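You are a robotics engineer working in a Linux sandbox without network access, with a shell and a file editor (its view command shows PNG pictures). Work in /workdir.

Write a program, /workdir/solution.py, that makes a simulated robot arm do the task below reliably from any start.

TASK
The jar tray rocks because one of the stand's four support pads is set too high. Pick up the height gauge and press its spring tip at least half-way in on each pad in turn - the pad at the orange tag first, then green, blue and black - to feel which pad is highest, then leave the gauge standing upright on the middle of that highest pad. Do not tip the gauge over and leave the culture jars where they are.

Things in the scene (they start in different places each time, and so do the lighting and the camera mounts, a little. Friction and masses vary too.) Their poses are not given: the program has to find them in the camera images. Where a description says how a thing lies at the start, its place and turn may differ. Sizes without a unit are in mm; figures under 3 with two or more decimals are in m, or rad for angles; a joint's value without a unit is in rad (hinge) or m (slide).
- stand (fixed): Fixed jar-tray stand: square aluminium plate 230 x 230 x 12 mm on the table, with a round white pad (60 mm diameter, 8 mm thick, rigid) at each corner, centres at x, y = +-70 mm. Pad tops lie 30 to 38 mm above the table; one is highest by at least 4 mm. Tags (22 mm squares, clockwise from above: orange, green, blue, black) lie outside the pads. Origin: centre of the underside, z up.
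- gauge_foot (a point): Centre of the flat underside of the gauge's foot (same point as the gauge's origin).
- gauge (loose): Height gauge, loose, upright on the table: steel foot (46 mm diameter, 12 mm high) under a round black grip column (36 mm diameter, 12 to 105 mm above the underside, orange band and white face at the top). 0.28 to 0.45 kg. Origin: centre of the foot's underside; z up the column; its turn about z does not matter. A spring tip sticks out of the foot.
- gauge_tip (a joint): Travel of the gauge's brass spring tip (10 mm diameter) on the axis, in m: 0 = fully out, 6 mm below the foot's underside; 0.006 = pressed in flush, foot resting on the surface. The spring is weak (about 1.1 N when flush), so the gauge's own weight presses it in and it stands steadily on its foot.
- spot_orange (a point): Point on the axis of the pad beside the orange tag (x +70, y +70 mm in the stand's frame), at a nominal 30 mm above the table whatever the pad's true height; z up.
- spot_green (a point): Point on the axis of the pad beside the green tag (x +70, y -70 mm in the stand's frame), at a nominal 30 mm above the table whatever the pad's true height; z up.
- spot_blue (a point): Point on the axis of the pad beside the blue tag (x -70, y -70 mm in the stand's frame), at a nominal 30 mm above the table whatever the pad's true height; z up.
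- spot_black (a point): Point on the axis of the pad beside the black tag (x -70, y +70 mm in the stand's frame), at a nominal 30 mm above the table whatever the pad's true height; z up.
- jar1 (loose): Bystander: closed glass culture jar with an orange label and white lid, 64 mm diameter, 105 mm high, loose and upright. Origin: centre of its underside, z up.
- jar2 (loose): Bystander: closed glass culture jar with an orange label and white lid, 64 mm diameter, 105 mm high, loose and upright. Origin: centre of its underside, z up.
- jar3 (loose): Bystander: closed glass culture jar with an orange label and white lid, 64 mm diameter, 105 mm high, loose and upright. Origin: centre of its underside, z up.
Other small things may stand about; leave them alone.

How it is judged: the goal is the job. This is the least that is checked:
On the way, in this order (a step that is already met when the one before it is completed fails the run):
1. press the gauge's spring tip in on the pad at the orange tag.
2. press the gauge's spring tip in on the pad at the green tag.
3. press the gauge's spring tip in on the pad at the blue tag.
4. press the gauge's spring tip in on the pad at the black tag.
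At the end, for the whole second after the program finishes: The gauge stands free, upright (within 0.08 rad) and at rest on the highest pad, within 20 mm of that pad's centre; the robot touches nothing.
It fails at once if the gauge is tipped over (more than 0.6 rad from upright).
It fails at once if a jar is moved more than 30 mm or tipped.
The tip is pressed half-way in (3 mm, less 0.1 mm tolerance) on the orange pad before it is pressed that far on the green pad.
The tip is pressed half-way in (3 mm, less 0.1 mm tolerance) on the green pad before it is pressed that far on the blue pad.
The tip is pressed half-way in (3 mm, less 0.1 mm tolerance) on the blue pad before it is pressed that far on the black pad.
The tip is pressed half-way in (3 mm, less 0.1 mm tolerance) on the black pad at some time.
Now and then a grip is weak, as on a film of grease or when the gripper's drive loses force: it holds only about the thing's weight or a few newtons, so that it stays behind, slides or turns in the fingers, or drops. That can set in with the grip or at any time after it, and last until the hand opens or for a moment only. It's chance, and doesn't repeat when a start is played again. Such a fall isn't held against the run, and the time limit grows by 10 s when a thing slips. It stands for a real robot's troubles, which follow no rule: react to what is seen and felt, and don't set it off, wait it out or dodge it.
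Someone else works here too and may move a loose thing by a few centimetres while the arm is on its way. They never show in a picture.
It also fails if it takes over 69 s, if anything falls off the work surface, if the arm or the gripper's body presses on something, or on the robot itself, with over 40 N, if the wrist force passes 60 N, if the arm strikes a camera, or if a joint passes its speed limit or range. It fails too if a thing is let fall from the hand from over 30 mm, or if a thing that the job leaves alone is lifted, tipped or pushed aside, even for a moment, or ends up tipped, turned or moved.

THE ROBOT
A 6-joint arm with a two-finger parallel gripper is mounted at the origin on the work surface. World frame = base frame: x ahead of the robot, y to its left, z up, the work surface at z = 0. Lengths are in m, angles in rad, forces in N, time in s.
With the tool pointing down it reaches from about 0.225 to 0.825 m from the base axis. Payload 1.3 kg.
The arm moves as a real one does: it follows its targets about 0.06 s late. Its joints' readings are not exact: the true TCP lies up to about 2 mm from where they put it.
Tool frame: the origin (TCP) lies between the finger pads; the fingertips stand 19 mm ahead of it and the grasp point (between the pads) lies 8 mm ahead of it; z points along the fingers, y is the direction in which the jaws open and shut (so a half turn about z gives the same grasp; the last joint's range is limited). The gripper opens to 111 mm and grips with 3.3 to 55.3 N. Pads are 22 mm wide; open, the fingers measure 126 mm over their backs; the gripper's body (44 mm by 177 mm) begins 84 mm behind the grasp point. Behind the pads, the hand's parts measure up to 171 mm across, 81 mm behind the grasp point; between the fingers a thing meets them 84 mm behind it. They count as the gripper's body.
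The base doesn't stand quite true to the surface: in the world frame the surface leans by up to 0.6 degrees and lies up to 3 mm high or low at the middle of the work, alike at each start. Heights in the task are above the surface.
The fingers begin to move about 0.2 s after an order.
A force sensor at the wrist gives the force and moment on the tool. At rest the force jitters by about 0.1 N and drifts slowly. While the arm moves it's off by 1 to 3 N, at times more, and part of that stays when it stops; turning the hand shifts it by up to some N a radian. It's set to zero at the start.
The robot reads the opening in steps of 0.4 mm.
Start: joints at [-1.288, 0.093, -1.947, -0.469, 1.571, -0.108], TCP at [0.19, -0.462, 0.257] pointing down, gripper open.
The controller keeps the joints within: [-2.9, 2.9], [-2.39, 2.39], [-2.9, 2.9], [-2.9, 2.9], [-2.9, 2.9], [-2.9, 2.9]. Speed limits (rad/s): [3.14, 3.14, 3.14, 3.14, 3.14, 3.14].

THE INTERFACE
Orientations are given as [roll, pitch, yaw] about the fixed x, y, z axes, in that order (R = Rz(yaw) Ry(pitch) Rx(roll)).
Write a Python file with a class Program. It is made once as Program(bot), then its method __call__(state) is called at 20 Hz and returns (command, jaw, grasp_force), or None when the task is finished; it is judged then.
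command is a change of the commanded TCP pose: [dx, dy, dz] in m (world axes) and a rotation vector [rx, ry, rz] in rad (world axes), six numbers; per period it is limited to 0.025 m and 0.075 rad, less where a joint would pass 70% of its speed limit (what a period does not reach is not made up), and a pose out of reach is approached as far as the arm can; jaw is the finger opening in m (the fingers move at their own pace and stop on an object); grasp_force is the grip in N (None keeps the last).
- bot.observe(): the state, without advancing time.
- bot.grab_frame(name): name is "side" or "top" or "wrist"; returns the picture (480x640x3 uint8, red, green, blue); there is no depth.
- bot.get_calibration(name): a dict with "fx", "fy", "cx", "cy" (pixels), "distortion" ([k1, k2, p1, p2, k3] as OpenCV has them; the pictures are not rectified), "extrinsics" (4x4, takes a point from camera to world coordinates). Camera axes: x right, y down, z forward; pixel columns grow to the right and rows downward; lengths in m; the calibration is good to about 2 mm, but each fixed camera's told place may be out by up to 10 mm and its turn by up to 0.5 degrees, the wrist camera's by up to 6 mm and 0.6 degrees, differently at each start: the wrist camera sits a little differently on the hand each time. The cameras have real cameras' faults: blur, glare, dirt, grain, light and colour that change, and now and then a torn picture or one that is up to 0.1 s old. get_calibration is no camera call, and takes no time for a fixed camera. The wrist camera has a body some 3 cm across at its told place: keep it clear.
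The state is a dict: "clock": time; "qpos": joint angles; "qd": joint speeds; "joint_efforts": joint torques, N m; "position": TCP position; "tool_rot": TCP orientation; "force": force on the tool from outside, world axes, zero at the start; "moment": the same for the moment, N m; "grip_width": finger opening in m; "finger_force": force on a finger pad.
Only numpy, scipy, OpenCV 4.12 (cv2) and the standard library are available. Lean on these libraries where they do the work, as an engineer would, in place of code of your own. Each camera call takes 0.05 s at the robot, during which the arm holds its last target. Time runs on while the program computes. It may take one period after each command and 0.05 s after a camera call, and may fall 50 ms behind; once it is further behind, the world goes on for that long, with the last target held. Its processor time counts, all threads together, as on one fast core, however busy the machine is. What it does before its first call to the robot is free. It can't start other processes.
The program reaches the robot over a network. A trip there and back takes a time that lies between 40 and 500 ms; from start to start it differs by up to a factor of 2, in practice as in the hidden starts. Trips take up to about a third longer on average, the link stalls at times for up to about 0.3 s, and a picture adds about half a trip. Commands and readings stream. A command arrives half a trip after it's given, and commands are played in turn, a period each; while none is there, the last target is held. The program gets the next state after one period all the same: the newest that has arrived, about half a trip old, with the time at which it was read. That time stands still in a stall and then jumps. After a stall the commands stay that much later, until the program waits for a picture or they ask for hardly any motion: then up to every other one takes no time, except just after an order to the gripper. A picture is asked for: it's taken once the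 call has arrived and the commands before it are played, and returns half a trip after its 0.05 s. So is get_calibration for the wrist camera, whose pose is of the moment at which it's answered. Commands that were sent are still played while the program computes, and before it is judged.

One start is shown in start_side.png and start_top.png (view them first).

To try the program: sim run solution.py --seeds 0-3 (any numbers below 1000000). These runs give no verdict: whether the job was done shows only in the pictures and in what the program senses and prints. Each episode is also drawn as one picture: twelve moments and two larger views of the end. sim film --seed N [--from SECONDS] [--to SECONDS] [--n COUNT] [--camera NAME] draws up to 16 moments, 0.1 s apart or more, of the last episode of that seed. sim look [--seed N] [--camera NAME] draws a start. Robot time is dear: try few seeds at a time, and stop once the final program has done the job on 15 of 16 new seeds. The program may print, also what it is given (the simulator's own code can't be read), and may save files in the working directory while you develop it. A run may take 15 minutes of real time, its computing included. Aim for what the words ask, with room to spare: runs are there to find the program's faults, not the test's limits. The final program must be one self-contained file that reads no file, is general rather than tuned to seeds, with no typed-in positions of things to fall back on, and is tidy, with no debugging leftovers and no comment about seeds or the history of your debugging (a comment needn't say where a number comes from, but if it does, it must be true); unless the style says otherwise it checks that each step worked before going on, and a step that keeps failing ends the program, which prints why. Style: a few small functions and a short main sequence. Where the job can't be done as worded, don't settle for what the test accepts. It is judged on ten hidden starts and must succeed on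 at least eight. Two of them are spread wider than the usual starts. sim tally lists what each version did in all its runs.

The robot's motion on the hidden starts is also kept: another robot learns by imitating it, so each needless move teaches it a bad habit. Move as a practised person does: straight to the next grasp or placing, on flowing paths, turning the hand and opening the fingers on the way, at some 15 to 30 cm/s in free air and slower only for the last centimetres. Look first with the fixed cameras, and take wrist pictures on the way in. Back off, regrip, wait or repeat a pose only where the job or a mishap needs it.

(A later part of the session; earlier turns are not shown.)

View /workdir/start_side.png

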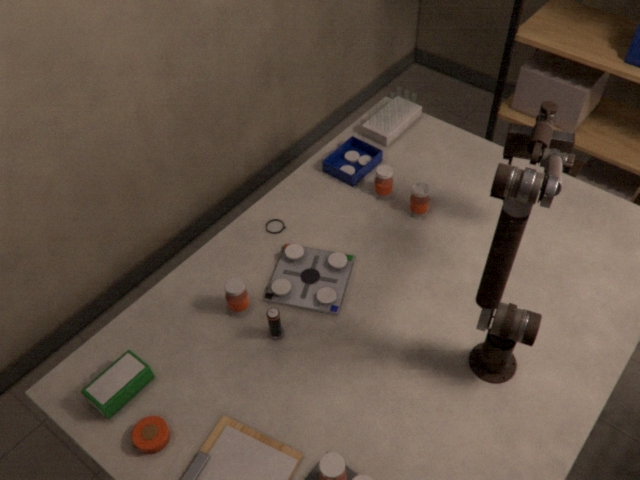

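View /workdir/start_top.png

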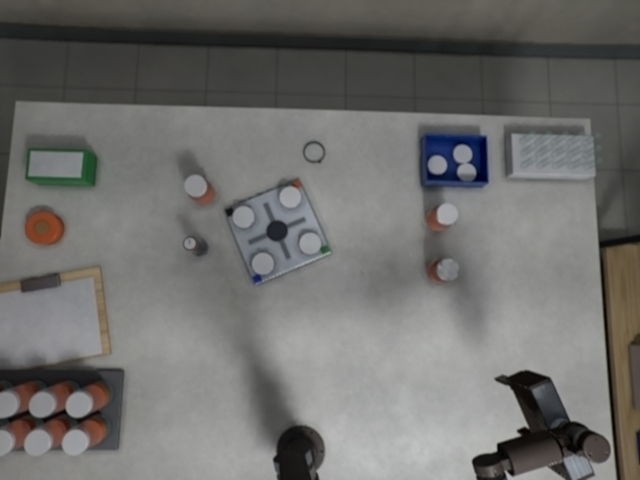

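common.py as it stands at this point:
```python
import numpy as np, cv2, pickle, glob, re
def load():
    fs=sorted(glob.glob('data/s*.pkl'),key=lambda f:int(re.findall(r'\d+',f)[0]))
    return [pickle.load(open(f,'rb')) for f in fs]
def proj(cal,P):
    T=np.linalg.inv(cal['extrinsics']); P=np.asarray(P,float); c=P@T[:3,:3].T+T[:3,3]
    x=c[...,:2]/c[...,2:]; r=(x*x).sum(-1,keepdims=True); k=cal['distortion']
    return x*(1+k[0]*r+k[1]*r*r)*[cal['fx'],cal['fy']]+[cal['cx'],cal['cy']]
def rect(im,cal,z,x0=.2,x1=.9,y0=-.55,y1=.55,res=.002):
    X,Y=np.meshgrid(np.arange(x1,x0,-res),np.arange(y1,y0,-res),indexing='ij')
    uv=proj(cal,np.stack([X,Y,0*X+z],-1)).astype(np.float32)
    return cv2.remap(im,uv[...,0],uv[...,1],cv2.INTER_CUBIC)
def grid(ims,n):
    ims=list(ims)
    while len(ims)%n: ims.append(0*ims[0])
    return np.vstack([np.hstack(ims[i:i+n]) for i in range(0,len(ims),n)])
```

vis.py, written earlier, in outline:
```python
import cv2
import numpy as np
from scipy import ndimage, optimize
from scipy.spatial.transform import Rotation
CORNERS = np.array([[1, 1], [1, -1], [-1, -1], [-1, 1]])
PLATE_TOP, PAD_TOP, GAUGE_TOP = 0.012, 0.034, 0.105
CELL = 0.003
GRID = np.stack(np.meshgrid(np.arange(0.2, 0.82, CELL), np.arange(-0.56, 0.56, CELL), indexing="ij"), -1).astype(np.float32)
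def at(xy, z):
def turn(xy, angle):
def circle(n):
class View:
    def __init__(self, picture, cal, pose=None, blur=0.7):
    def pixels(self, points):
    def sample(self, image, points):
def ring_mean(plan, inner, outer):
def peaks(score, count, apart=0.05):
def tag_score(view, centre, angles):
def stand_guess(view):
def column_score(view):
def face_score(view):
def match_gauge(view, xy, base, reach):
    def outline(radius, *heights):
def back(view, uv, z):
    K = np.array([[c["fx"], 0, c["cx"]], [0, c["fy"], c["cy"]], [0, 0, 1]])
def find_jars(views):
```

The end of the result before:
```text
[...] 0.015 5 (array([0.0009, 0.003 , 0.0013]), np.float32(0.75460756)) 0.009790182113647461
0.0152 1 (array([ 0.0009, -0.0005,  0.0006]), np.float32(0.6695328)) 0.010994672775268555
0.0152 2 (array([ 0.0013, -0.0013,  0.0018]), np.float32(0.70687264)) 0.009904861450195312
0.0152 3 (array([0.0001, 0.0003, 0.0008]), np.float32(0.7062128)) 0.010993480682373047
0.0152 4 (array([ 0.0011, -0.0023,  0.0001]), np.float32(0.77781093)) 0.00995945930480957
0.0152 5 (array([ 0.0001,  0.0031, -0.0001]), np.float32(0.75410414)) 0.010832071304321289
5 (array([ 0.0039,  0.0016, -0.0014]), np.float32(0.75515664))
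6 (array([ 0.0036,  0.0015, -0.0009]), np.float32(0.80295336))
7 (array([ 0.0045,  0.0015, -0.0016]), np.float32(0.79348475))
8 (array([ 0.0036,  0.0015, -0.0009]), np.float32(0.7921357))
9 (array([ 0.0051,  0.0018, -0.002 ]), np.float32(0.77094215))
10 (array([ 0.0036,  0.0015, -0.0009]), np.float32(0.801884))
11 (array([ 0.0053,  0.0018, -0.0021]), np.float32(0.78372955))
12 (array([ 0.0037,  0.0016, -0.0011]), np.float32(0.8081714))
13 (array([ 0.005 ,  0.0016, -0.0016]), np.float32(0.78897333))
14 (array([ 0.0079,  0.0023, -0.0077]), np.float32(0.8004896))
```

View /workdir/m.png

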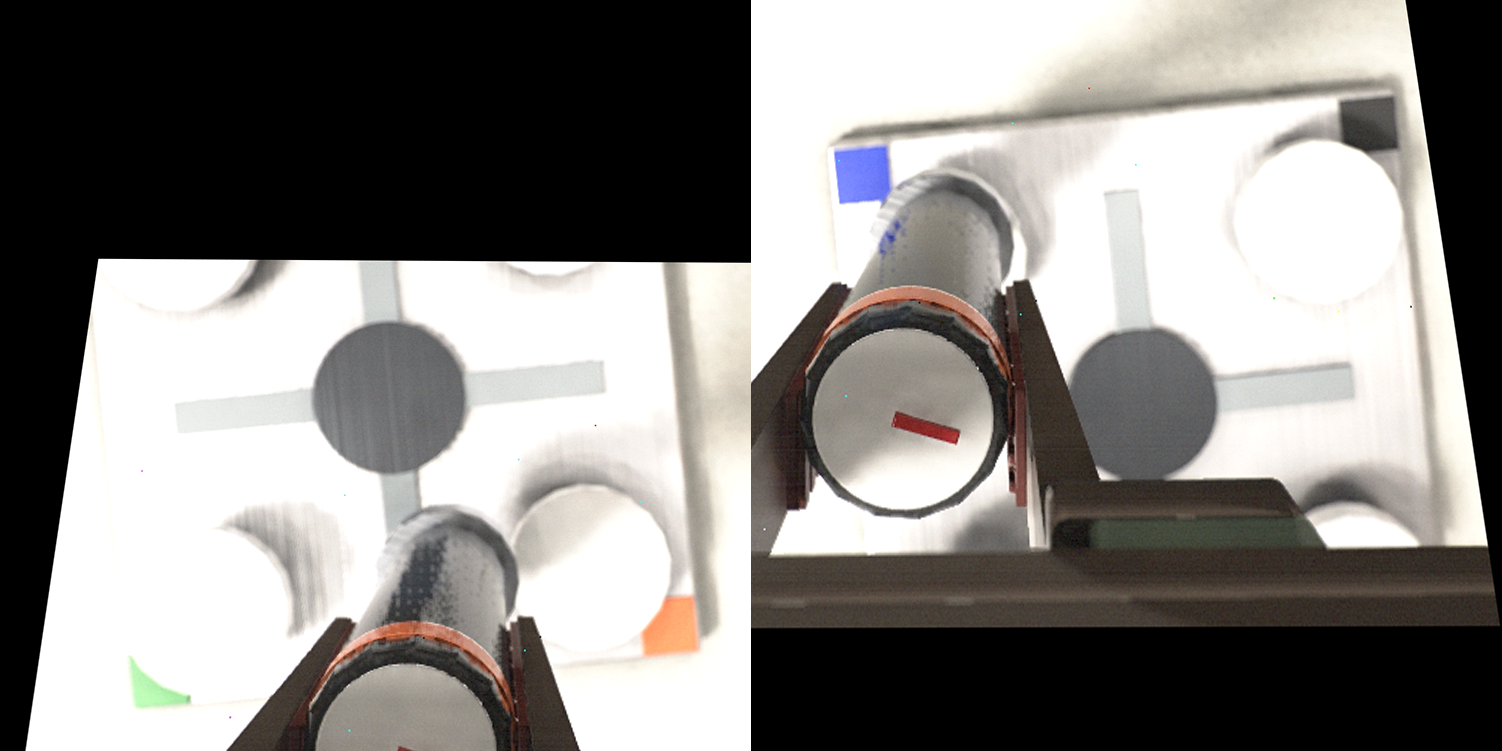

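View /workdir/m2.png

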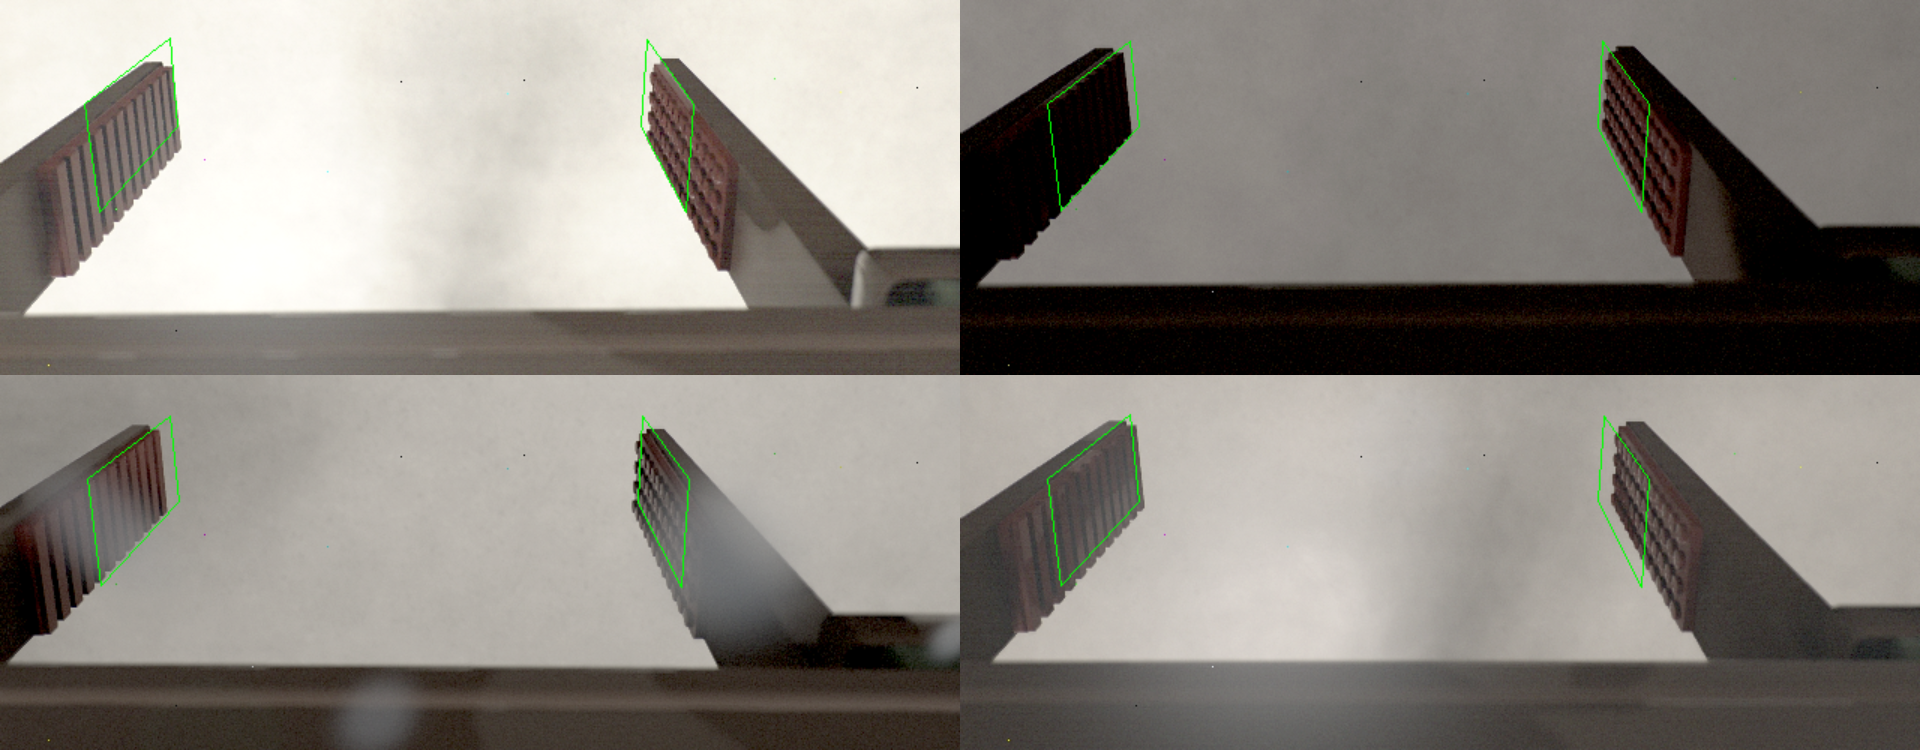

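```bash
cd /workdir; cat > t3.py <<'E'
from common import *
from vis import *
np.set_printoptions(precision=1,suppress=True,linewidth=200)
def pose(st):
    T=np.eye(4);T[:3,:3]=Rotation.from_euler('xyz',st['tool_rot']).as_matrix();T[:3,3]=st['position'];return T
D=load(); V=[View(*d['wrist'],np.linalg.inv(pose(d['st']))@d['wrist'][1]['extrinsics'],1.2) for d in D]
def model(w,a=0,b=0):
    y=w/2
    E=[((-.01,y,.019),(.01,y,.019),(0,-1,0),10),((-.011,y,.017),(-.011,y,-.02),(-1,0,0),10),((.011,y+.003,.019),(.011,y+.007,.019),(1,0,0),4),((.011,y+.0075+b,.017),(.011,y+.0075+a,-.02),(1,0,0),10)]
    P=np.vstack([np.linspace(p,q,n) for p,q,_,n in E]); N=np.vstack([[m]*n for _,_,m,n in E])
    return np.vstack([P,P*[1,-1,1]]),np.vstack([N,N*[1,-1,1]])
for b in (-.001,0,.001):
 for a in (0,.002,.004,.006,.008):
    r=[fit_edges(v,*model(.1112,a,b),(.008,.008,.008),.002,.0003) for v in V]
    S=np.array([x[0] for x in r])*1e3
    print(a,b,S.mean(0),S.std(0),'%.3f'%np.mean([x[1] for x in r]))
E
python3 t3.py
```

```text
0 -0.001 [-1.  -0.2 -3.3] [2.4 2.4 2.7] 0.658
0.002 -0.001 [-1.5 -0.4 -2.8] [2.4 2.5 2.5] 0.593
0.004 -0.001 [-1.3 -0.2 -3. ] [2.4 2.4 2.6] 0.510
0.006 -0.001 [-1.  -0.1 -3.4] [2.4 2.5 2.6] 0.488
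0.008 -0.001 [-0.9 -0.1 -3.4] [2.4 2.5 2.6] 0.481
0 0 [-1.2 -0.2 -3.2] [2.4 2.4 2.7] 0.617
0.002 0 [-1.7 -0.5 -2.4] [2.3 2.5 2.5] 0.558
0.004 0 [-1.6 -0.3 -2.7] [2.6 2.5 2.9] 0.476
0.006 0 [-0.9 -0.1 -3.4] [2.4 2.5 2.7] 0.464
0.008 0 [-0.8 -0.1 -3.5] [2.4 2.5 2.6] 0.462
0 0.001 [-1.2 -0.2 -3.1] [2.4 2.4 2.6] 0.572
0.002 0.001 [-1.8 -0.5 -2.3] [2.5 2.7 2.5] 0.516
0.004 0.001 [-1.5 -0.3 -3. ] [2.6 2.7 2.6] 0.459
0.006 0.001 [-0.8 -0.1 -3.5] [2.4 2.4 2.7] 0.458
0.008 0.001 [-0.7 -0.1 -3.6] [2.4 2.5 2.7] 0.457
```

```bash
cd /workdir; sed -i '/^for b in/,$d' t3.py; cat >> t3.py <<'E'
def model(w,e,xb,xf,tip,a,b):
    y=w/2+e
    E=[((-.009,y,tip),(.009,y,tip),(0,-1,0),10),((xb,y,.017),(xb,y,-.02),(-1,0,0),10),((xf,y+.002,tip),(xf,y+.005,tip),(1,0,0),4),((xf,y+b,.017),(xf,y+a,-.02),(1,0,0),10)]
    P=np.vstack([np.linspace(p,q,n) for p,q,_,n in E]); N=np.vstack([[m]*n for _,_,m,n in E])
    return np.vstack([P,P*[1,-1,1]]),np.vstack([N,N*[1,-1,1]])
def f(p,show=False):
    r=[fit_edges(v,*model(.1112,*(p/1e3)),(.008,.008,.008),.002,.0003) for v in V]
    S=np.array([x[0] for x in r])*1e3; sc=np.array([x[1] for x in r])
    if show: print(p,S.T,S.mean(0),(sc*100))
    return -sc.mean()+.01*np.linalg.norm(S.mean(0))
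p=np.array([1,-11,10.5,19,5,5.5])
r=optimize.minimize(f,p,method='Nelder-Mead',options=dict(maxfev=150,initial_simplex=np.vstack([p,p+np.eye(6)*.8])))
f(r.x,True)
f(np.array([1,-11,10.5,19,5,5.5]),True)
E
python3 t3.py
```

```text
[ 0.3 -9.9 10.9 17.2  8.   6. ] [[-4.5  0.   0.8 -4.8 -3.   3.8 -1.  -1.  -1.8 -0.5 -5.  -4.   1.5 -0.8  0.2 -3. ]
 [ 1.2  0.   0.   0.8 -4.2  1.2  1.8 -1.5 -2.3  2.3  1.8 -4.  -0.8  3.  -5.8  1.2]
 [ 0.  -2.8  5.   1.8 -0.5  3.  -3.8 -1.  -1.  -0.8  2.8  3.5 -3.8 -2.  -3.8 -0.8]] [-1.4 -0.3 -0.3] [69.  77.1 70.9 63.7 73.5 77.8 69.6 76.8 60.3 69.4 76.5 75.1 74.1 74.3 67.8 67.5]
[  1.  -11.   10.5  19.    5.    5.5] [[-4.   0.5  1.  -4.5 -3.   4.2 -0.8 -0.5 -1.8  0.  -4.5 -3.8  2.   0.   0.5 -2.5]
 [ 1.   0.   0.   0.8 -4.5  1.2  1.5 -1.8 -2.3  2.3  1.8 -4.2 -0.8  3.  -6.   1. ]
 [ 0.8 -2.3  4.2  1.5 -1.5  2.3 -5.2 -2.3 -0.8 -1.   2.   2.5 -3.5 -3.  -5.  -0.2]] [-1.1 -0.4 -0.7] [52.8 64.  58.7 52.4 57.6 69.  51.9 63.5 50.  55.8 67.1 61.  60.6 65.5 53.  52.3]
```

```bash
cd /workdir; cat > solution.py <<'E'
"""Feel the stand's four pads with the height gauge and leave it on the highest one.

The fixed cameras give a first map, the wrist camera refines it on the way in, and a pad's
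height is where the gauge's foot comes to rest on it. All motions are generators that yield
one command per period.
"""
from collections import deque

import cv2
import numpy as np
from scipy.spatial.transform import Rotation

# The scene's dimensions. The pads are listed in the order in which they are pressed.
TAGS = ("orange", "green", "blue", "black")
CORNERS = np.array([[1, 1], [1, -1], [-1, -1], [-1, 1]])
PLATE_TOP, PAD_TOP, PAD_RADIUS = 0.012, 0.034, 0.03
GAUGE_TOP, COLUMN_RADIUS, FACE_RADIUS, FOOT_RADIUS = 0.105, 0.018, 0.0153, 0.023

# The robot's start (position and yaw of the commanded pose) and how it moves.
START = (0.19, -0.462, 0.257, -1.18)
PERIOD = 0.05
FAST, CARRY, NEAR, FEEL = 0.28, 0.2, 0.12, 0.018
HOVER_Z, GRASP_Z = 0.165, 0.058     # TCP above the gauge's underside
CARRY_Z, FEEL_Z = 0.058, 0.046      # gauge's underside above the table
OPEN, GRIP, TOUCH = 0.07, 45.0, 4.0
TRIES = 4

# The part of the table that is searched.
CELL = 0.003
GRID = np.float32(np.mgrid[0.2:0.82:CELL, -0.56:0.56:CELL]).transpose(1, 2, 0)


class Failure(Exception):
    """The job cannot go on."""


class Slip(Exception):
    """The gauge is not held as it should be."""


# ---------------------------------------------------------------- geometry

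def at(xy, z):
    xy = np.asarray(xy)
    return np.concatenate([xy, np.full_like(xy[..., :1], z)], -1)


def turn(xy, angle):
    c, s = np.cos(angle), np.sin(angle)
    return xy @ np.array([[c, s], [-s, c]])


def circle(n):
    angles = np.arange(n) * 2 * np.pi / n
    return np.c_[np.cos(angles), np.sin(angles)]


def tool_pose(state):
    pose = np.eye(4)
    pose[:3, :3] = Rotation.from_euler("xyz", state["tool_rot"]).as_matrix()
    pose[:3, 3] = state["position"]
    return pose


def pad_centres(stand):
    return stand[:2] + turn(0.07 * CORNERS, stand[2])


def nearest(points, jars):
    return np.linalg.norm(points[:, None] - jars, axis=-1).min(initial=1.0)


def grasp_yaw(xy, jars, liked, room):
    """The yaw nearest to the liked one that keeps the fingers `room` from the jars' axes."""
    def merit(yaw):
        fingers = xy + turn(np.array([[0, 0.045], [0, -0.045]]), yaw)
        return min(nearest(fingers, jars), room) - 0.01 * abs(yaw - liked)
    return max(liked + np.radians(np.arange(-90, 91, 5)), key=merit)


def via_point(a, b, jars):
    """The point half-way from a to b, moved aside as far as a jar makes necessary."""
    def merit(aside):
        via = (a + b) / 2 + aside * across
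        path = np.vstack([np.linspace(a, via, 12)[4:], np.linspace(via, b, 12)[:-4]])
        return min(nearest(path, jars), 0.095) - 0.1 * abs(aside)
    across = turn(b - a, np.pi / 2) / max(np.linalg.norm(b - a), 1e-6)
    return (a + b) / 2 + across * max(np.linspace(-0.15, 0.15, 31), key=merit)


def smooth_steps(start, legs):
    """Per-period steps (x, y, z, yaw) along (pose, speed) legs, with the corners rounded."""
    steps = []
    for pose, speed in legs:
        move = pose - start
        count = int(max(np.linalg.norm(move[:3]) / speed, abs(move[3])) / PERIOD) + 1
        steps += [move / count] * count
        start = pose
    window = np.hanning(10)[1:-1]
    return np.apply_along_axis(np.convolve, 0, np.array(steps), window / window.sum())


# ---------------------------------------------------------------- vision

class View:
    """A picture in log brightness that can be sampled at points in space."""

    def __init__(self, picture, cal, pose=None):
        self.cal, self.pose = cal, cal["extrinsics"] if pose is None else pose
        self.rgb = np.log(cv2.GaussianBlur(np.float32(picture), (0, 0), 0.8) + 10)
        self.grey = cv2.cvtColor(self.rgb, cv2.COLOR_RGB2GRAY)

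    def pixels(self, points):
        cal, (k1, k2) = self.cal, np.float32(self.cal["distortion"][:2])
        local = cv2.transform(np.float32(points).reshape(-1, 1, 3), np.linalg.inv(self.pose)[:3])
        x, y, z = np.moveaxis(local.reshape(points.shape), -1, 0)
        r2 = (x * x + y * y) / (z * z)
        scale = (1 + r2 * (k1 + r2 * k2)) / z
        return np.float32(x * scale * cal["fx"] + cal["cx"]), np.float32(y * scale * cal["fy"] + cal["cy"])

    def sample(self, image, points):
        return cv2.remap(image, *self.pixels(points), cv2.INTER_LINEAR, borderMode=cv2.BORDER_REPLICATE)

    def on_plane(self, pixel, z):
        cal = self.cal
        matrix = np.array([[cal["fx"], 0, cal["cx"]], [0, cal["fy"], cal["cy"]], [0, 0, 1]])
        ideal = cv2.undistortPoints(np.float64([[pixel]]), matrix, np.float64(cal["distortion"]))
        ray = self.pose[:3, :3] @ np.append(ideal, 1)
        return (self.pose[:3, 3] + ray * (z - self.pose[2, 3]) / ray[2])[:2]


def ring_mean(plan, inner, outer):
    n = int(outer / CELL) + 1
    radius = np.hypot(*np.mgrid[-n:n + 1, -n:n + 1]) * CELL
    kernel = np.float32((radius >= inner) & (radius <= outer))
    return cv2.filter2D(plan, -1, kernel / kernel.sum())


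def peaks(plan, count, apart):
    """The places of a plan's highest local maxima above zero."""
    size = 2 * int(apart / CELL) + 1
    found = (plan == cv2.dilate(plan, np.ones((size, size), np.uint8))) & (plan > 0)
    return np.float64(GRID[found][np.argsort(-plan[found])[:count]])


def fit_edges(view, points, normals, span, step=0.002):
    """Shift an outline, whose normals point to its lighter side, onto the picture's edges.

    Searches +-span in x, y, z from coarse to fine; returns the shift and a score up to 1.
    """
    shift, span = np.zeros(3), np.array(span)
    while step > 0.0001:
        axes = [np.arange(-n, n + 1) * step for n in np.ceil(span / step)]
        shifts = shift + np.stack(np.meshgrid(*axes), -1).reshape(-1, 3)
        spots, gap = np.float32(shifts)[:, None] + np.float32(points), np.float32(normals * max(0.6 * step, 0.0005))
        rise = view.sample(view.grey, spots + gap) - view.sample(view.grey, spots - gap)
        scores = np.nan_to_num(rise / (abs(rise) + 0.25)).mean(1)
        shift, step = shifts[scores.argmax()], step / 2
        span = (span > 0) * 3 * step
    return shift, scores.max()


def fit_mount(view, opening):
    """Correct the wrist camera's pose in the tool frame by where it sees the open fingers."""
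    y = opening / 2 + 0.0005
    edges = [((-0.009, y, 0.018), (0.009, y, 0.018), (0, -1, 0)),
             ((-0.0102, y, 0.017), (-0.0102, y, -0.02), (-1, 0, 0)),
             ((0.0108, y + 0.006, 0.017), (0.0108, y + 0.0075, -0.02), (1, 0, 0))]
    points = np.vstack([np.linspace(a, b, 10) for a, b, _ in edges])
    normals = np.repeat([normal for _, _, normal in edges], 10, 0)
    both = [np.vstack([one, one * (1, -1, 1)]) for one in (points, normals)]
    shift, score = fit_edges(view, *both, (0.008, 0.008, 0.008))
    mount = view.pose.copy()
    mount[:3, 3] -= shift
    return mount if score > 0.25 else None


def fit_stand(view, stand, reach, step=0.002):
    """Refine the stand's x, y by its dark hub, bars and tags and its white pads."""
    sides, along = circle(4), np.linspace(0.036, 0.082, 6)
    quarter = [(at(np.c_[along, 0 * along] + 0.0065 * n, PLATE_TOP), [n] * 6) for n in sides[1::2]]
    quarter += [(at(0.102 + 0.011 * n + np.outer([-0.007, 0, 0.007], n[::-1]), PLATE_TOP), [n] * 3) for n in sides]
    quarter += [(at(0.03 * circle(48)[:12], PLATE_TOP), circle(48)[:12]),
                (at(0.07 + PAD_RADIUS * circle(16), PAD_TOP), -circle(16))]
    points, normals = map(np.vstack, zip(*quarter))
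    angles = stand[2] + np.arange(4) * np.pi / 2
    points = np.vstack([np.c_[stand[:2] + turn(points[:, :2], a), points[:, 2]] for a in angles])
    normals = at(np.vstack([turn(normals, a) for a in angles]), 0)
    shift, score = fit_edges(view, points, normals, (reach, reach, 0), step)
    return stand + shift, score


def fit_foot(view, foot, span):
    """Refine the place of the gauge's underside by the rim of its white face; None if unseen."""
    rim = foot + at(FACE_RADIUS * circle(40), GAUGE_TOP)
    shift, score = fit_edges(view, rim, at(-circle(40), 0), span)
    print("  foot", (foot + shift).round(4), round(float(score), 2))  #DEV
    return foot + shift if score > 0.3 else None


def tag_score(view, centre, angles):
    """How well the corners show orange, green, blue and black, for each turn of the stand."""
    plate = view.sample(view.rgb, at([centre + 0.045 * circle(24)], PLATE_TOP)).mean(1)
    tags = view.sample(view.rgb, at([centre + turn(0.102 * CORNERS, a) for a in angles], PLATE_TOP))
    r, g, b = (tags - plate).T
    return np.clip([r[0] - b[0], g[1] - (r[1] + b[1]) / 2, b[2] - r[2], -g[3] / 2], -0.5, 0.5).sum(0)


def find_stand(top, side):
    """The stand's x, y and turn: a dark hub with the four tags around it."""
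    plan = top.sample(top.grey, at(GRID, PLATE_TOP))
    hubs = peaks(ring_mean(plan, 0.034, 0.045) - ring_mean(plan, 0, 0.027), 6, 0.05)
    angles = np.radians(np.arange(0, 360, 2))
    scores = np.array([tag_score(top, hub, angles) for hub in hubs])
    i, j = np.unravel_index(scores.argmax(), scores.shape)
    fits = [fit_stand(top, np.r_[hubs[i], angles[j] + a], 0.006, 0.003) for a in np.radians(np.arange(-4, 5))]
    stand, score = max(fits, key=lambda fit: fit[1])
    print("  stand", stand.round(4), scores[i, j].round(2), round(float(score), 2))  #DEV
    if scores[i, j] < 0.7:
        return None
    return (stand + fit_stand(side, stand, 0.033, 0.003)[0]) / 2


def find_jars(top, side):
    """The places that look orange from both cameras."""
    plans = []
    for view in (top, side):
        r, g, b = cv2.split(view.sample(view.rgb, at(GRID, 0.04)))
        red = r - (g + b) / 2
        plans.append(ring_mean(red - np.median(red), 0, 0.03).clip(0))
    return peaks(np.sqrt(plans[0] * plans[1]), 3, 0.06)


def match_gauge(view, xy, reach):
    """Match a sketch of the gauge on the table near xy; returns its place and the correlation."""
    def outline(radius, *heights):
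        points = np.vstack([at(xy + radius * circle(24), z) for z in heights])
        return cv2.convexHull(np.stack(view.pixels(points), -1))[:, 0]
    x, y, w, h = cv2.boundingRect(outline(0.034, 0, GAUGE_TOP))
    sketch = np.full((h, w), 180, np.uint8)
    for polygon, shade in ((outline(FOOT_RADIUS, 0, 0.012), 110), (outline(COLUMN_RADIUS, 0.012, GAUGE_TOP), 40),
                           (outline(FACE_RADIUS, GAUGE_TOP), 220)):
        cv2.fillConvexPoly(sketch, np.int32((polygon - (x, y)) * 16), shade, cv2.LINE_AA, 4)
    face = at(xy, GAUGE_TOP)
    n = int(reach * view.cal["fx"] / np.linalg.norm(face - view.pose[:3, 3]))
    patch = cv2.getRectSubPix(view.grey, (w + 2 * n, h + 2 * n), (x + (w - 1) / 2, y + (h - 1) / 2))
    match = cv2.matchTemplate(patch, cv2.GaussianBlur(np.float32(sketch), (0, 0), 1.2), cv2.TM_CCOEFF_NORMED)
    _, score, _, where = cv2.minMaxLoc(match)
    return view.on_plane(np.ravel(view.pixels(face)) + where - n, GAUGE_TOP), score


def find_gauge(top, side, stand, jars):
    """The gauge's underside: a dark column in the side view that both cameras confirm."""
    away = GRID - np.float32(side.pose[:2, 3])
    across = turn(away, np.pi / 2) / np.linalg.norm(away, axis=-1, keepdims=True)
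    left, middle, right = (np.mean([side.sample(side.grey, at(GRID + d * across, z)) for z in (0.01, 0.035, 0.06)], 0)
                           for d in (-0.032, 0, 0.032))
    best, foot = 1.2, None
    for xy in peaks(np.minimum(left, right) - middle, 20, 0.03):
        a, a_score = match_gauge(side, xy, 0.02)
        b, b_score = match_gauge(top, a, 0.035)
        taken = abs(turn(b - stand[:2], -stand[2])).max() < 0.125 or nearest(b[None], jars) < 0.05
        if not taken and a_score + b_score > best:
            best, foot = a_score + b_score, at((a + b) / 2, 0)
    print("  gauge", foot, round(best, 2))  #DEV
    return foot


# ---------------------------------------------------------------- the job

class Program:
    def __init__(self, bot):
        self.bot, self.job = bot, self.main()
        self.target, self.jaw = np.array(START), OPEN
        self.state, self.recent = bot.observe(), deque(maxlen=12)
        self.stand = self.jars = self.wrist_cal = self.mount = None
        self.hold = None    # the gauge's underside relative to the TCP, world axes

    def __call__(self, state):
        self.stalled = state["clock"] == self.state["clock"]
        self.state = state
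        self.recent.append(np.r_[state["force"], state["moment"]])
        try:
            step = next(self.job)
        except StopIteration:
            return None
        except Failure as failure:
            print("Stopped:", failure)
            return None
        self.target = self.target + step
        return np.r_[step[:3], 0, 0, step[3]], self.jaw, GRIP

    def main(self):
        foot = self.survey()
        yield from self.pick_up(foot)
        heights = []
        for pad in range(4):
            heights.append((yield from self.stand_on(pad, look_first=pad == 0)))
        highest = int(np.argmax(heights))
        print("Pad heights, mm:", {tag: round(1000 * float(h), 1) for tag, h in zip(TAGS, heights)})
        if highest != 3:
            yield from self.stand_on(highest)
        yield from self.let_go(highest)
        print(f"The gauge stands on the {TAGS[highest]} pad.")

    def survey(self):
        """Find the stand, the jars and the gauge, and calibrate the wrist camera."""
        for _ in range(TRIES):
            top, side = (View(self.bot.grab_frame(name), self.bot.get_calibration(name)) for name in ("top", "side"))
            picture, self.wrist_cal = self.bot.grab_frame("wrist"), self.bot.get_calibration("wrist")
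            state = self.bot.observe()
            told = np.linalg.inv(tool_pose(state)) @ self.wrist_cal["extrinsics"]
            self.mount = fit_mount(View(picture, self.wrist_cal, told), state["grip_width"])
            self.stand, self.jars = find_stand(top, side), find_jars(top, side)
            if self.mount is not None and self.stand is not None:
                foot = find_gauge(top, side, self.stand, self.jars)
                if foot is not None:
                    return foot
        raise Failure("the cameras do not show the fingers, the stand and the gauge")

    def look(self):
        picture = self.bot.grab_frame("wrist")
        self.state = self.bot.observe()
        return View(picture, self.wrist_cal, tool_pose(self.state) @ self.mount)

    def see_foot(self, near, span):
        """Look for the gauge with the wrist camera, once more if a picture is bad."""
        for _ in range(2):
            view = self.look()
            foot = fit_foot(view, near, span)
            if foot is not None:
                break
        return foot, view

    def see_stand(self, view, reach):
        """Refine the stand's place from a wrist picture, leaving out the hand and the gauge."""
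        hand = np.array([(0.025, 0.025, 0.06), (0.025, -0.025, 0.06), (0, 0.06, -0.05), (0, -0.06, -0.05),
                         (-0.02, 0.06, -0.05), (-0.02, -0.06, -0.05)])
        pose = tool_pose(self.state)
        hull = cv2.convexHull(np.int32(np.stack(view.pixels(hand @ pose[:3, :3].T + pose[:3, 3]), -1)))
        cv2.fillConvexPoly(view.grey, hull, np.nan)
        stand, score = fit_stand(view, self.stand, reach)
        print("  stand shift", ((stand - self.stand) * 1e3).round(1), round(float(score), 3))  #DEV
        if score > 0.03:
            self.stand = stand

    def move(self, *legs, yaw=None, watch=None):
        """Take the TCP through (position, speed) legs in one flowing path."""
        yaw = self.target[3] if yaw is None else yaw
        for step in smooth_steps(self.target, [(np.r_[position, yaw], speed) for position, speed in legs]):
            if watch:
                watch()
            yield step

    def wait(self, done, seconds):
        for _ in range(round(seconds / PERIOD)):
            if done():
                break
            yield np.zeros(4)

    def pick_up(self, foot):
        """Come in above the gauge, sight it with the wrist camera and grip it."""
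        yaw = grasp_yaw(foot[:2], self.jars, np.arctan2(foot[1], foot[0]) / 2, 0.105)
        yield from self.move((foot + (0, 0, HOVER_Z), FAST), yaw=yaw)
        foot, _ = self.see_foot(foot + (0, 0, 0), (0.07, 0.07, 0))
        if foot is None:
            raise Failure("the wrist camera does not find the gauge")
        yaw = grasp_yaw(foot[:2], self.jars, yaw, 0.07)
        yield from self.move((foot + (0, 0, GAUGE_TOP + 0.035), NEAR), (foot + (0, 0, GRASP_Z), NEAR), yaw=yaw)
        self.jaw = 0.0
        yield from self.wait(lambda: self.state["finger_force"] > GRIP / 2, 1.5)
        foot, _ = self.see_foot(foot, (0.01, 0.01, 0.01))
        self.hold = foot - self.state["position"]
        print("  hold", (self.hold * 1e3).round(1))  #DEV

    def carry(self, pad):
        """Carry the gauge low over the stand and bring it down to just above a pad."""
        here, there = (self.target[:3] + self.hold)[:2], pad_centres(self.stand)[pad]
        legs = [(at(here, CARRY_Z), NEAR), (at(via_point(here, there, self.jars), CARRY_Z + 0.004), CARRY),
                (at(there, CARRY_Z), CARRY)]
        yield from self.move(*[(foot - self.hold, speed) for foot, speed in legs])

    def feel(self, xy):
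        """Lower the gauge at xy until its foot bears on the surface."""
        rest = np.median(self.recent, 0)[2]
        for step in self.move((at(xy, FEEL_Z) - self.hold, NEAR / 2), (at(xy, 0.018) - self.hold, FEEL)):
            while self.stalled:
                yield np.zeros(4)
            if self.state["force"][2] - rest > TOUCH:
                return
            yield step

    def stand_on(self, pad, look_first=False):
        yield from self.carry(pad)
        if look_first:
            self.see_stand(self.look(), 0.03)
        yield from self.feel(pad_centres(self.stand)[pad])
        foot, view = self.see_foot(self.state["position"] + self.hold, (0.01, 0.01, 0.01))
        self.see_stand(view, 0.008)
        print("  press", pad, "hold", ((foot - self.state["position"]) * 1e3).round(1), "off", ((foot[:2] - pad_centres(self.stand)[pad]) * 1e3).round(1), self.state["force"].round(1), self.state["position"].round(4))  #DEV
        return self.state["position"][2] + self.hold[2]

    def let_go(self, pad):
        self.jaw = OPEN
        yield from self.wait(lambda: self.state["grip_width"] > 0.05, 1.5)
        yield from self.move((self.target[:3] + (0, 0, 0.1), CARRY))
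        foot, _ = self.see_foot(at(pad_centres(self.stand)[pad], PAD_TOP), (0.02, 0.02, 0.006))
E
cat > devtail.py <<'E'

import pickle as _pk, time as _t, os as _os
_P = Program
class _Bot:
    def __init__(s, b): s.b = b; s.pics = []
    def observe(s): return s.b.observe()
    def get_calibration(s, n): return s.b.get_calibration(n)
    def grab_frame(s, n):
        im = s.b.grab_frame(n); s.pics.append((n, im, s.b.get_calibration(n) if n != 'wrist' else None, s.b.observe())); return im
class Program(_P):
    def __init__(s, bot):
        s.log = []; super().__init__(_Bot(bot))
    def __call__(s, st):
        try: r = super().__call__(st)
        except Exception:
            import traceback; print(traceback.format_exc()); r = None
        g = s.job; names = []
        while g is not None and hasattr(g, 'gi_code'): names.append(g.gi_code.co_name); g = g.gi_yieldfrom
        s.log.append(dict(st, target=s.target.copy(), tag='/'.join(names[1:]), jaw=s.jaw))
        if r is None:
            f = 'ex/r%d.pkl' % (_t.time() * 10 % 1e7); print('LOG', f)
            _pk.dump((s.log, s.bot.pics, s.wrist_cal, s.mount, s.stand), open(f, 'wb'))
        return r
E
cat > run.sh <<'E'
cat solution.py devtail.py > dev.py; sim run dev.py --seeds $1 | tee -a runs.log
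E
sh run.sh 0-3
```

```text
seed 0: ran (13.3 s, 0.12 s of it while the program computed)
  peaks (forces smoothed over 0.04 s; joint_speed as a share of its limit): {'wrist_N': 3.67, 'joint_speed': 0.27}
  printed:
      stand [ 0.6208 -0.1265  3.2463] 1.6 0.19
      gauge [0.45853922 0.30587785 0.        ] 1.82
      foot [0.4627 0.3008 0.    ] 0.73
      foot [ 0.4593  0.3001 -0.0039] 0.52
      hold [ -3.8  -0.7 -62.3]
      stand shift [ 5.9 -3.4  0. ] 0.179
      foot [ 0.5582 -0.2095  0.0189] 0.13
      foot [ 0.5624 -0.2047  0.0266] 0.13
      stand shift [-0.9 -2.1  0. ] 0.145
    Traceback (most recent call last):
      File "/workdir/dev.py", line 421, in __call__
        try: r = super().__call__(st)
                 ~~~~~~~~~~~~~~~~^^^^
      File "/workdir/dev.py", line 284, in __call__
        step = next(self.job)
      File "/workdir/dev.py", line 298, in main
        heights.append((yield from self.stand_on(pad, look_first=pad == 0)))
                        ^^^^^^^^^^^^^^^^^^^^^^^^^^^^^^^^^^^^^^^^^^^^^^^^^^
      File "/workdir/dev.py", line 400, in stand_on
        print("  press", pad, "hold", ((foot - self.state["position"]) * 1e3).round(1), "off", ((foot[:2] - pad_centres(self.stand)[pad]) * 1e3).round(1), self.state["force"].round(1), self.state["position"].round(4))  #DEV
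                                        ~~~~~^~~~~~~~~~~~~~~~~~~~~~~~
    TypeError: unsupported operand type(s) for -: 'NoneType' and 'float'
    
    LOG ex/r2207390.pkl
seed 1: ran (27.32 s, 0.12 s of it while the program computed)
  peaks (forces smoothed over 0.04 s; joint_speed as a share of its limit): {'wrist_N': 6.9, 'joint_speed': 0.26}
  printed:
      stand [ 0.5718 -0.0461  2.81  ] 1.89 0.18
      gauge [0.56238157 0.2936614  0.        ] 1.75
      foot [0.5713 0.287  0.    ] 0.68
      foot [ 0.5729  0.2863 -0.01  ] 0.36
      hold [  0.8  -0.  -68.7]
      stand shift [ 7.9 -5.1  0. ] 0.148
      foot [ 0.4866 -0.1029  0.0336] 0.53
      stand shift [ 1.2 -1.1  0. ] 0.148
      press 0 hold [ -5.9  -0.1 -63.6] off [-4.8  0.1] [-1.4  2.6  6.1] [ 0.4925 -0.1028  0.0972]
      foot [0.5319 0.0291 0.0247] 0.46
      stand shift [-1.9 -0.1  0. ] 0.173
      press 1 hold [ -6.7  -0.  -65.1] off [-3.2 -0.1] [-1.4  2.1  2.9] [0.5386 0.0291 0.0899]
      foot [ 0.6631 -0.0169  0.0276] 0.49
      stand shift [-0.6  1.8  0. ] 0.063
      press 2 hold [ -5.6  -0.  -62.6] off [-3.7 -2.3] [-0.7  2.2  0.8] [ 0.6687 -0.0169  0.0902]
      foot [ 0.6125 -0.1467  0.0195] 0.44
      stand shift [1.6 0.3 0. ] 0.095
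      press 3 hold [-10.3   0.9 -71.5] off [-10.4   0.1] [-0.9  2.2  2. ] [ 0.6228 -0.1475  0.091 ]
    Pad heights, mm: {'orange': 28.4, 'green': 21.1, 'blue': 21.5, 'black': 22.3}
      foot [ 0.483  -0.1009  0.0268] 0.45
      stand shift [ 0.9 -2.   0. ] 0.145
      press 0 hold [ -9.9   1.1 -70.3] off [-8.4  2.3] [-1.6  2.6  6.3] [ 0.4929 -0.1019  0.0972]
      foot [ 0.4895 -0.1025  0.0388] 0.75
    The gauge stands on the orange pad.
    LOG ex/r2207402.pkl
seed 2: ran (26.97 s, 0.12 s of it while the program computed)
  peaks (forces smoothed over 0.04 s; joint_speed as a share of its limit): {'wrist_N': 9.73, 'joint_speed': 0.27}; upsets: ['gauge was moved 19 mm at 3.5 s']
  printed:
      stand [ 0.5435 -0.0777  3.7176] 2.0 0.21
      gauge [0.50469059 0.35925358 0.        ] 1.73
      foot [0.5098 0.345  0.    ] 0.75
      foot [ 0.5063  0.3453 -0.0028] 0.51
      hold [ -3.9  -0.1 -61.3]
      stand shift [-11.5  -7.3   0. ] 0.138
      foot [ 0.5164 -0.1773  0.0301] 0.51
      stand shift [0.6 1.9 0. ] 0.128
      press 0 hold [ -4.3   0.2 -61.3] off [ 0.6 -3.3] [-2.2  0.8  3. ] [ 0.5207 -0.1775  0.0914]
      foot [ 0.4424 -0.0569  0.0341] 0.51
      stand shift [-0.6 -2.5  0. ] 0.153
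      press 1 hold [ -4.6  -0.1 -62. ] off [3.5 2.1] [-3.3  1.4  9.1] [ 0.447  -0.0568  0.0961]
      foot [0.5594 0.0175 0.0293] 0.51
      stand shift [-2.   2.3  0. ] 0.092
      press 2 hold [ -4.4  -0.  -61.7] off [ 5.1 -1.9] [-3.4  0.6  8.8] [0.5639 0.0175 0.091 ]
      foot [ 0.6338 -0.0994  0.0298] 0.51
      stand shift [ 0.  -0.3  0. ] 0.03
      press 3 hold [ -4.5   0.2 -61.7] off [ 3.2 -1.2] [-3.3  1.1  8.8] [ 0.6382 -0.0996  0.0915]
    Pad heights, mm: {'orange': 30.1, 'green': 34.7, 'blue': 29.7, 'black': 30.1}
      foot [ 0.4398 -0.0576  0.0341] 0.51
      stand shift [ 2.  -2.1  0. ] 0.155
      press 1 hold [ -4.5   0.  -62. ] off [0.9 1.5] [-3.2  1.4  9.8] [ 0.4443 -0.0577  0.0961]
      foot [ 0.4419 -0.0584  0.0365] 0.76
    The gauge stands on the green pad.
    LOG ex/r2207403.pkl
seed 3: ran (23.26 s, 0.12 s of it while the program computed)
  peaks (forces smoothed over 0.04 s; joint_speed as a share of its limit): {'wrist_N': 6.59, 'joint_speed': 0.27}; upsets: ['gauge was moved 25 mm at 3.0 s']
  printed:
      stand [ 0.5397 -0.1033  0.5236] 1.94 0.2
      gauge [0.62244745 0.29955658 0.        ] 1.55
      foot [0.6126 0.3279 0.    ] 0.77
      foot [0.6163 0.3218 0.004 ] 0.39
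      hold [  2.3  -4.3 -54.6]
      stand shift [-4.2 10.5  0. ] 0.159
      foot [0.5647 0.0021 0.0325] 0.38
      stand shift [ 0.8 -0.3  0. ] 0.16
      press 0 hold [  0.8  -2.9 -58.4] off [0.5 1.5] [-1.9 -0.4  4.2] [0.5639 0.0049 0.0909]
      foot [ 0.6363 -0.1196  0.0394] 0.38
      stand shift [-3.   1.8  0. ] 0.041
      press 1 hold [  1.4  -2.5 -57.7] off [ 5.1 -0.7] [-2.4  0.7  4.4] [ 0.6349 -0.1172  0.0972]
      foot [ 0.5117 -0.1897  0.0336] 0.37
      stand shift [5.1 0.1 0. ] 0.082
      press 2 hold [  1.5  -3.7 -56.3] off [-3.4 -0.9] [-2.2  1.3  5. ] [ 0.5102 -0.186   0.0899]
      foot [ 0.4457 -0.0658  0.0303] 0.35
      stand shift [-0.8 -3.   0. ] 0.126
      press 3 hold [  0.6  -1.8 -59.4] off [1.4 4.7] [-2.1  0.9  3.9] [ 0.4451 -0.064   0.0897]
    Pad heights, mm: {'orange': 36.3, 'green': 42.5, 'blue': 35.2, 'black': 35.1}
      foot [ 0.6385 -0.1237  0.0433] 0.39
      stand shift [-4.   2.5  0. ] 0.036
      press 1 hold [  2.3  -4.5 -53.9] off [ 6.9 -4.4] [-2.3  0.4  3.9] [ 0.6362 -0.1191  0.0972]
      foot [ 0.6311 -0.1153  0.0396] 0.79
    The gauge stands on the green pad.
    LOG ex/r2207377.pkl
seed 0 drawn, picture: /workdir/pics/film_21_0.png
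seed 1 drawn, picture: /workdir/pics/film_21_1.png
seed 2 drawn, picture: /workdir/pics/film_21_2.png
seed 3 drawn, picture: /workdir/pics/film_21_3.png
4 run
```

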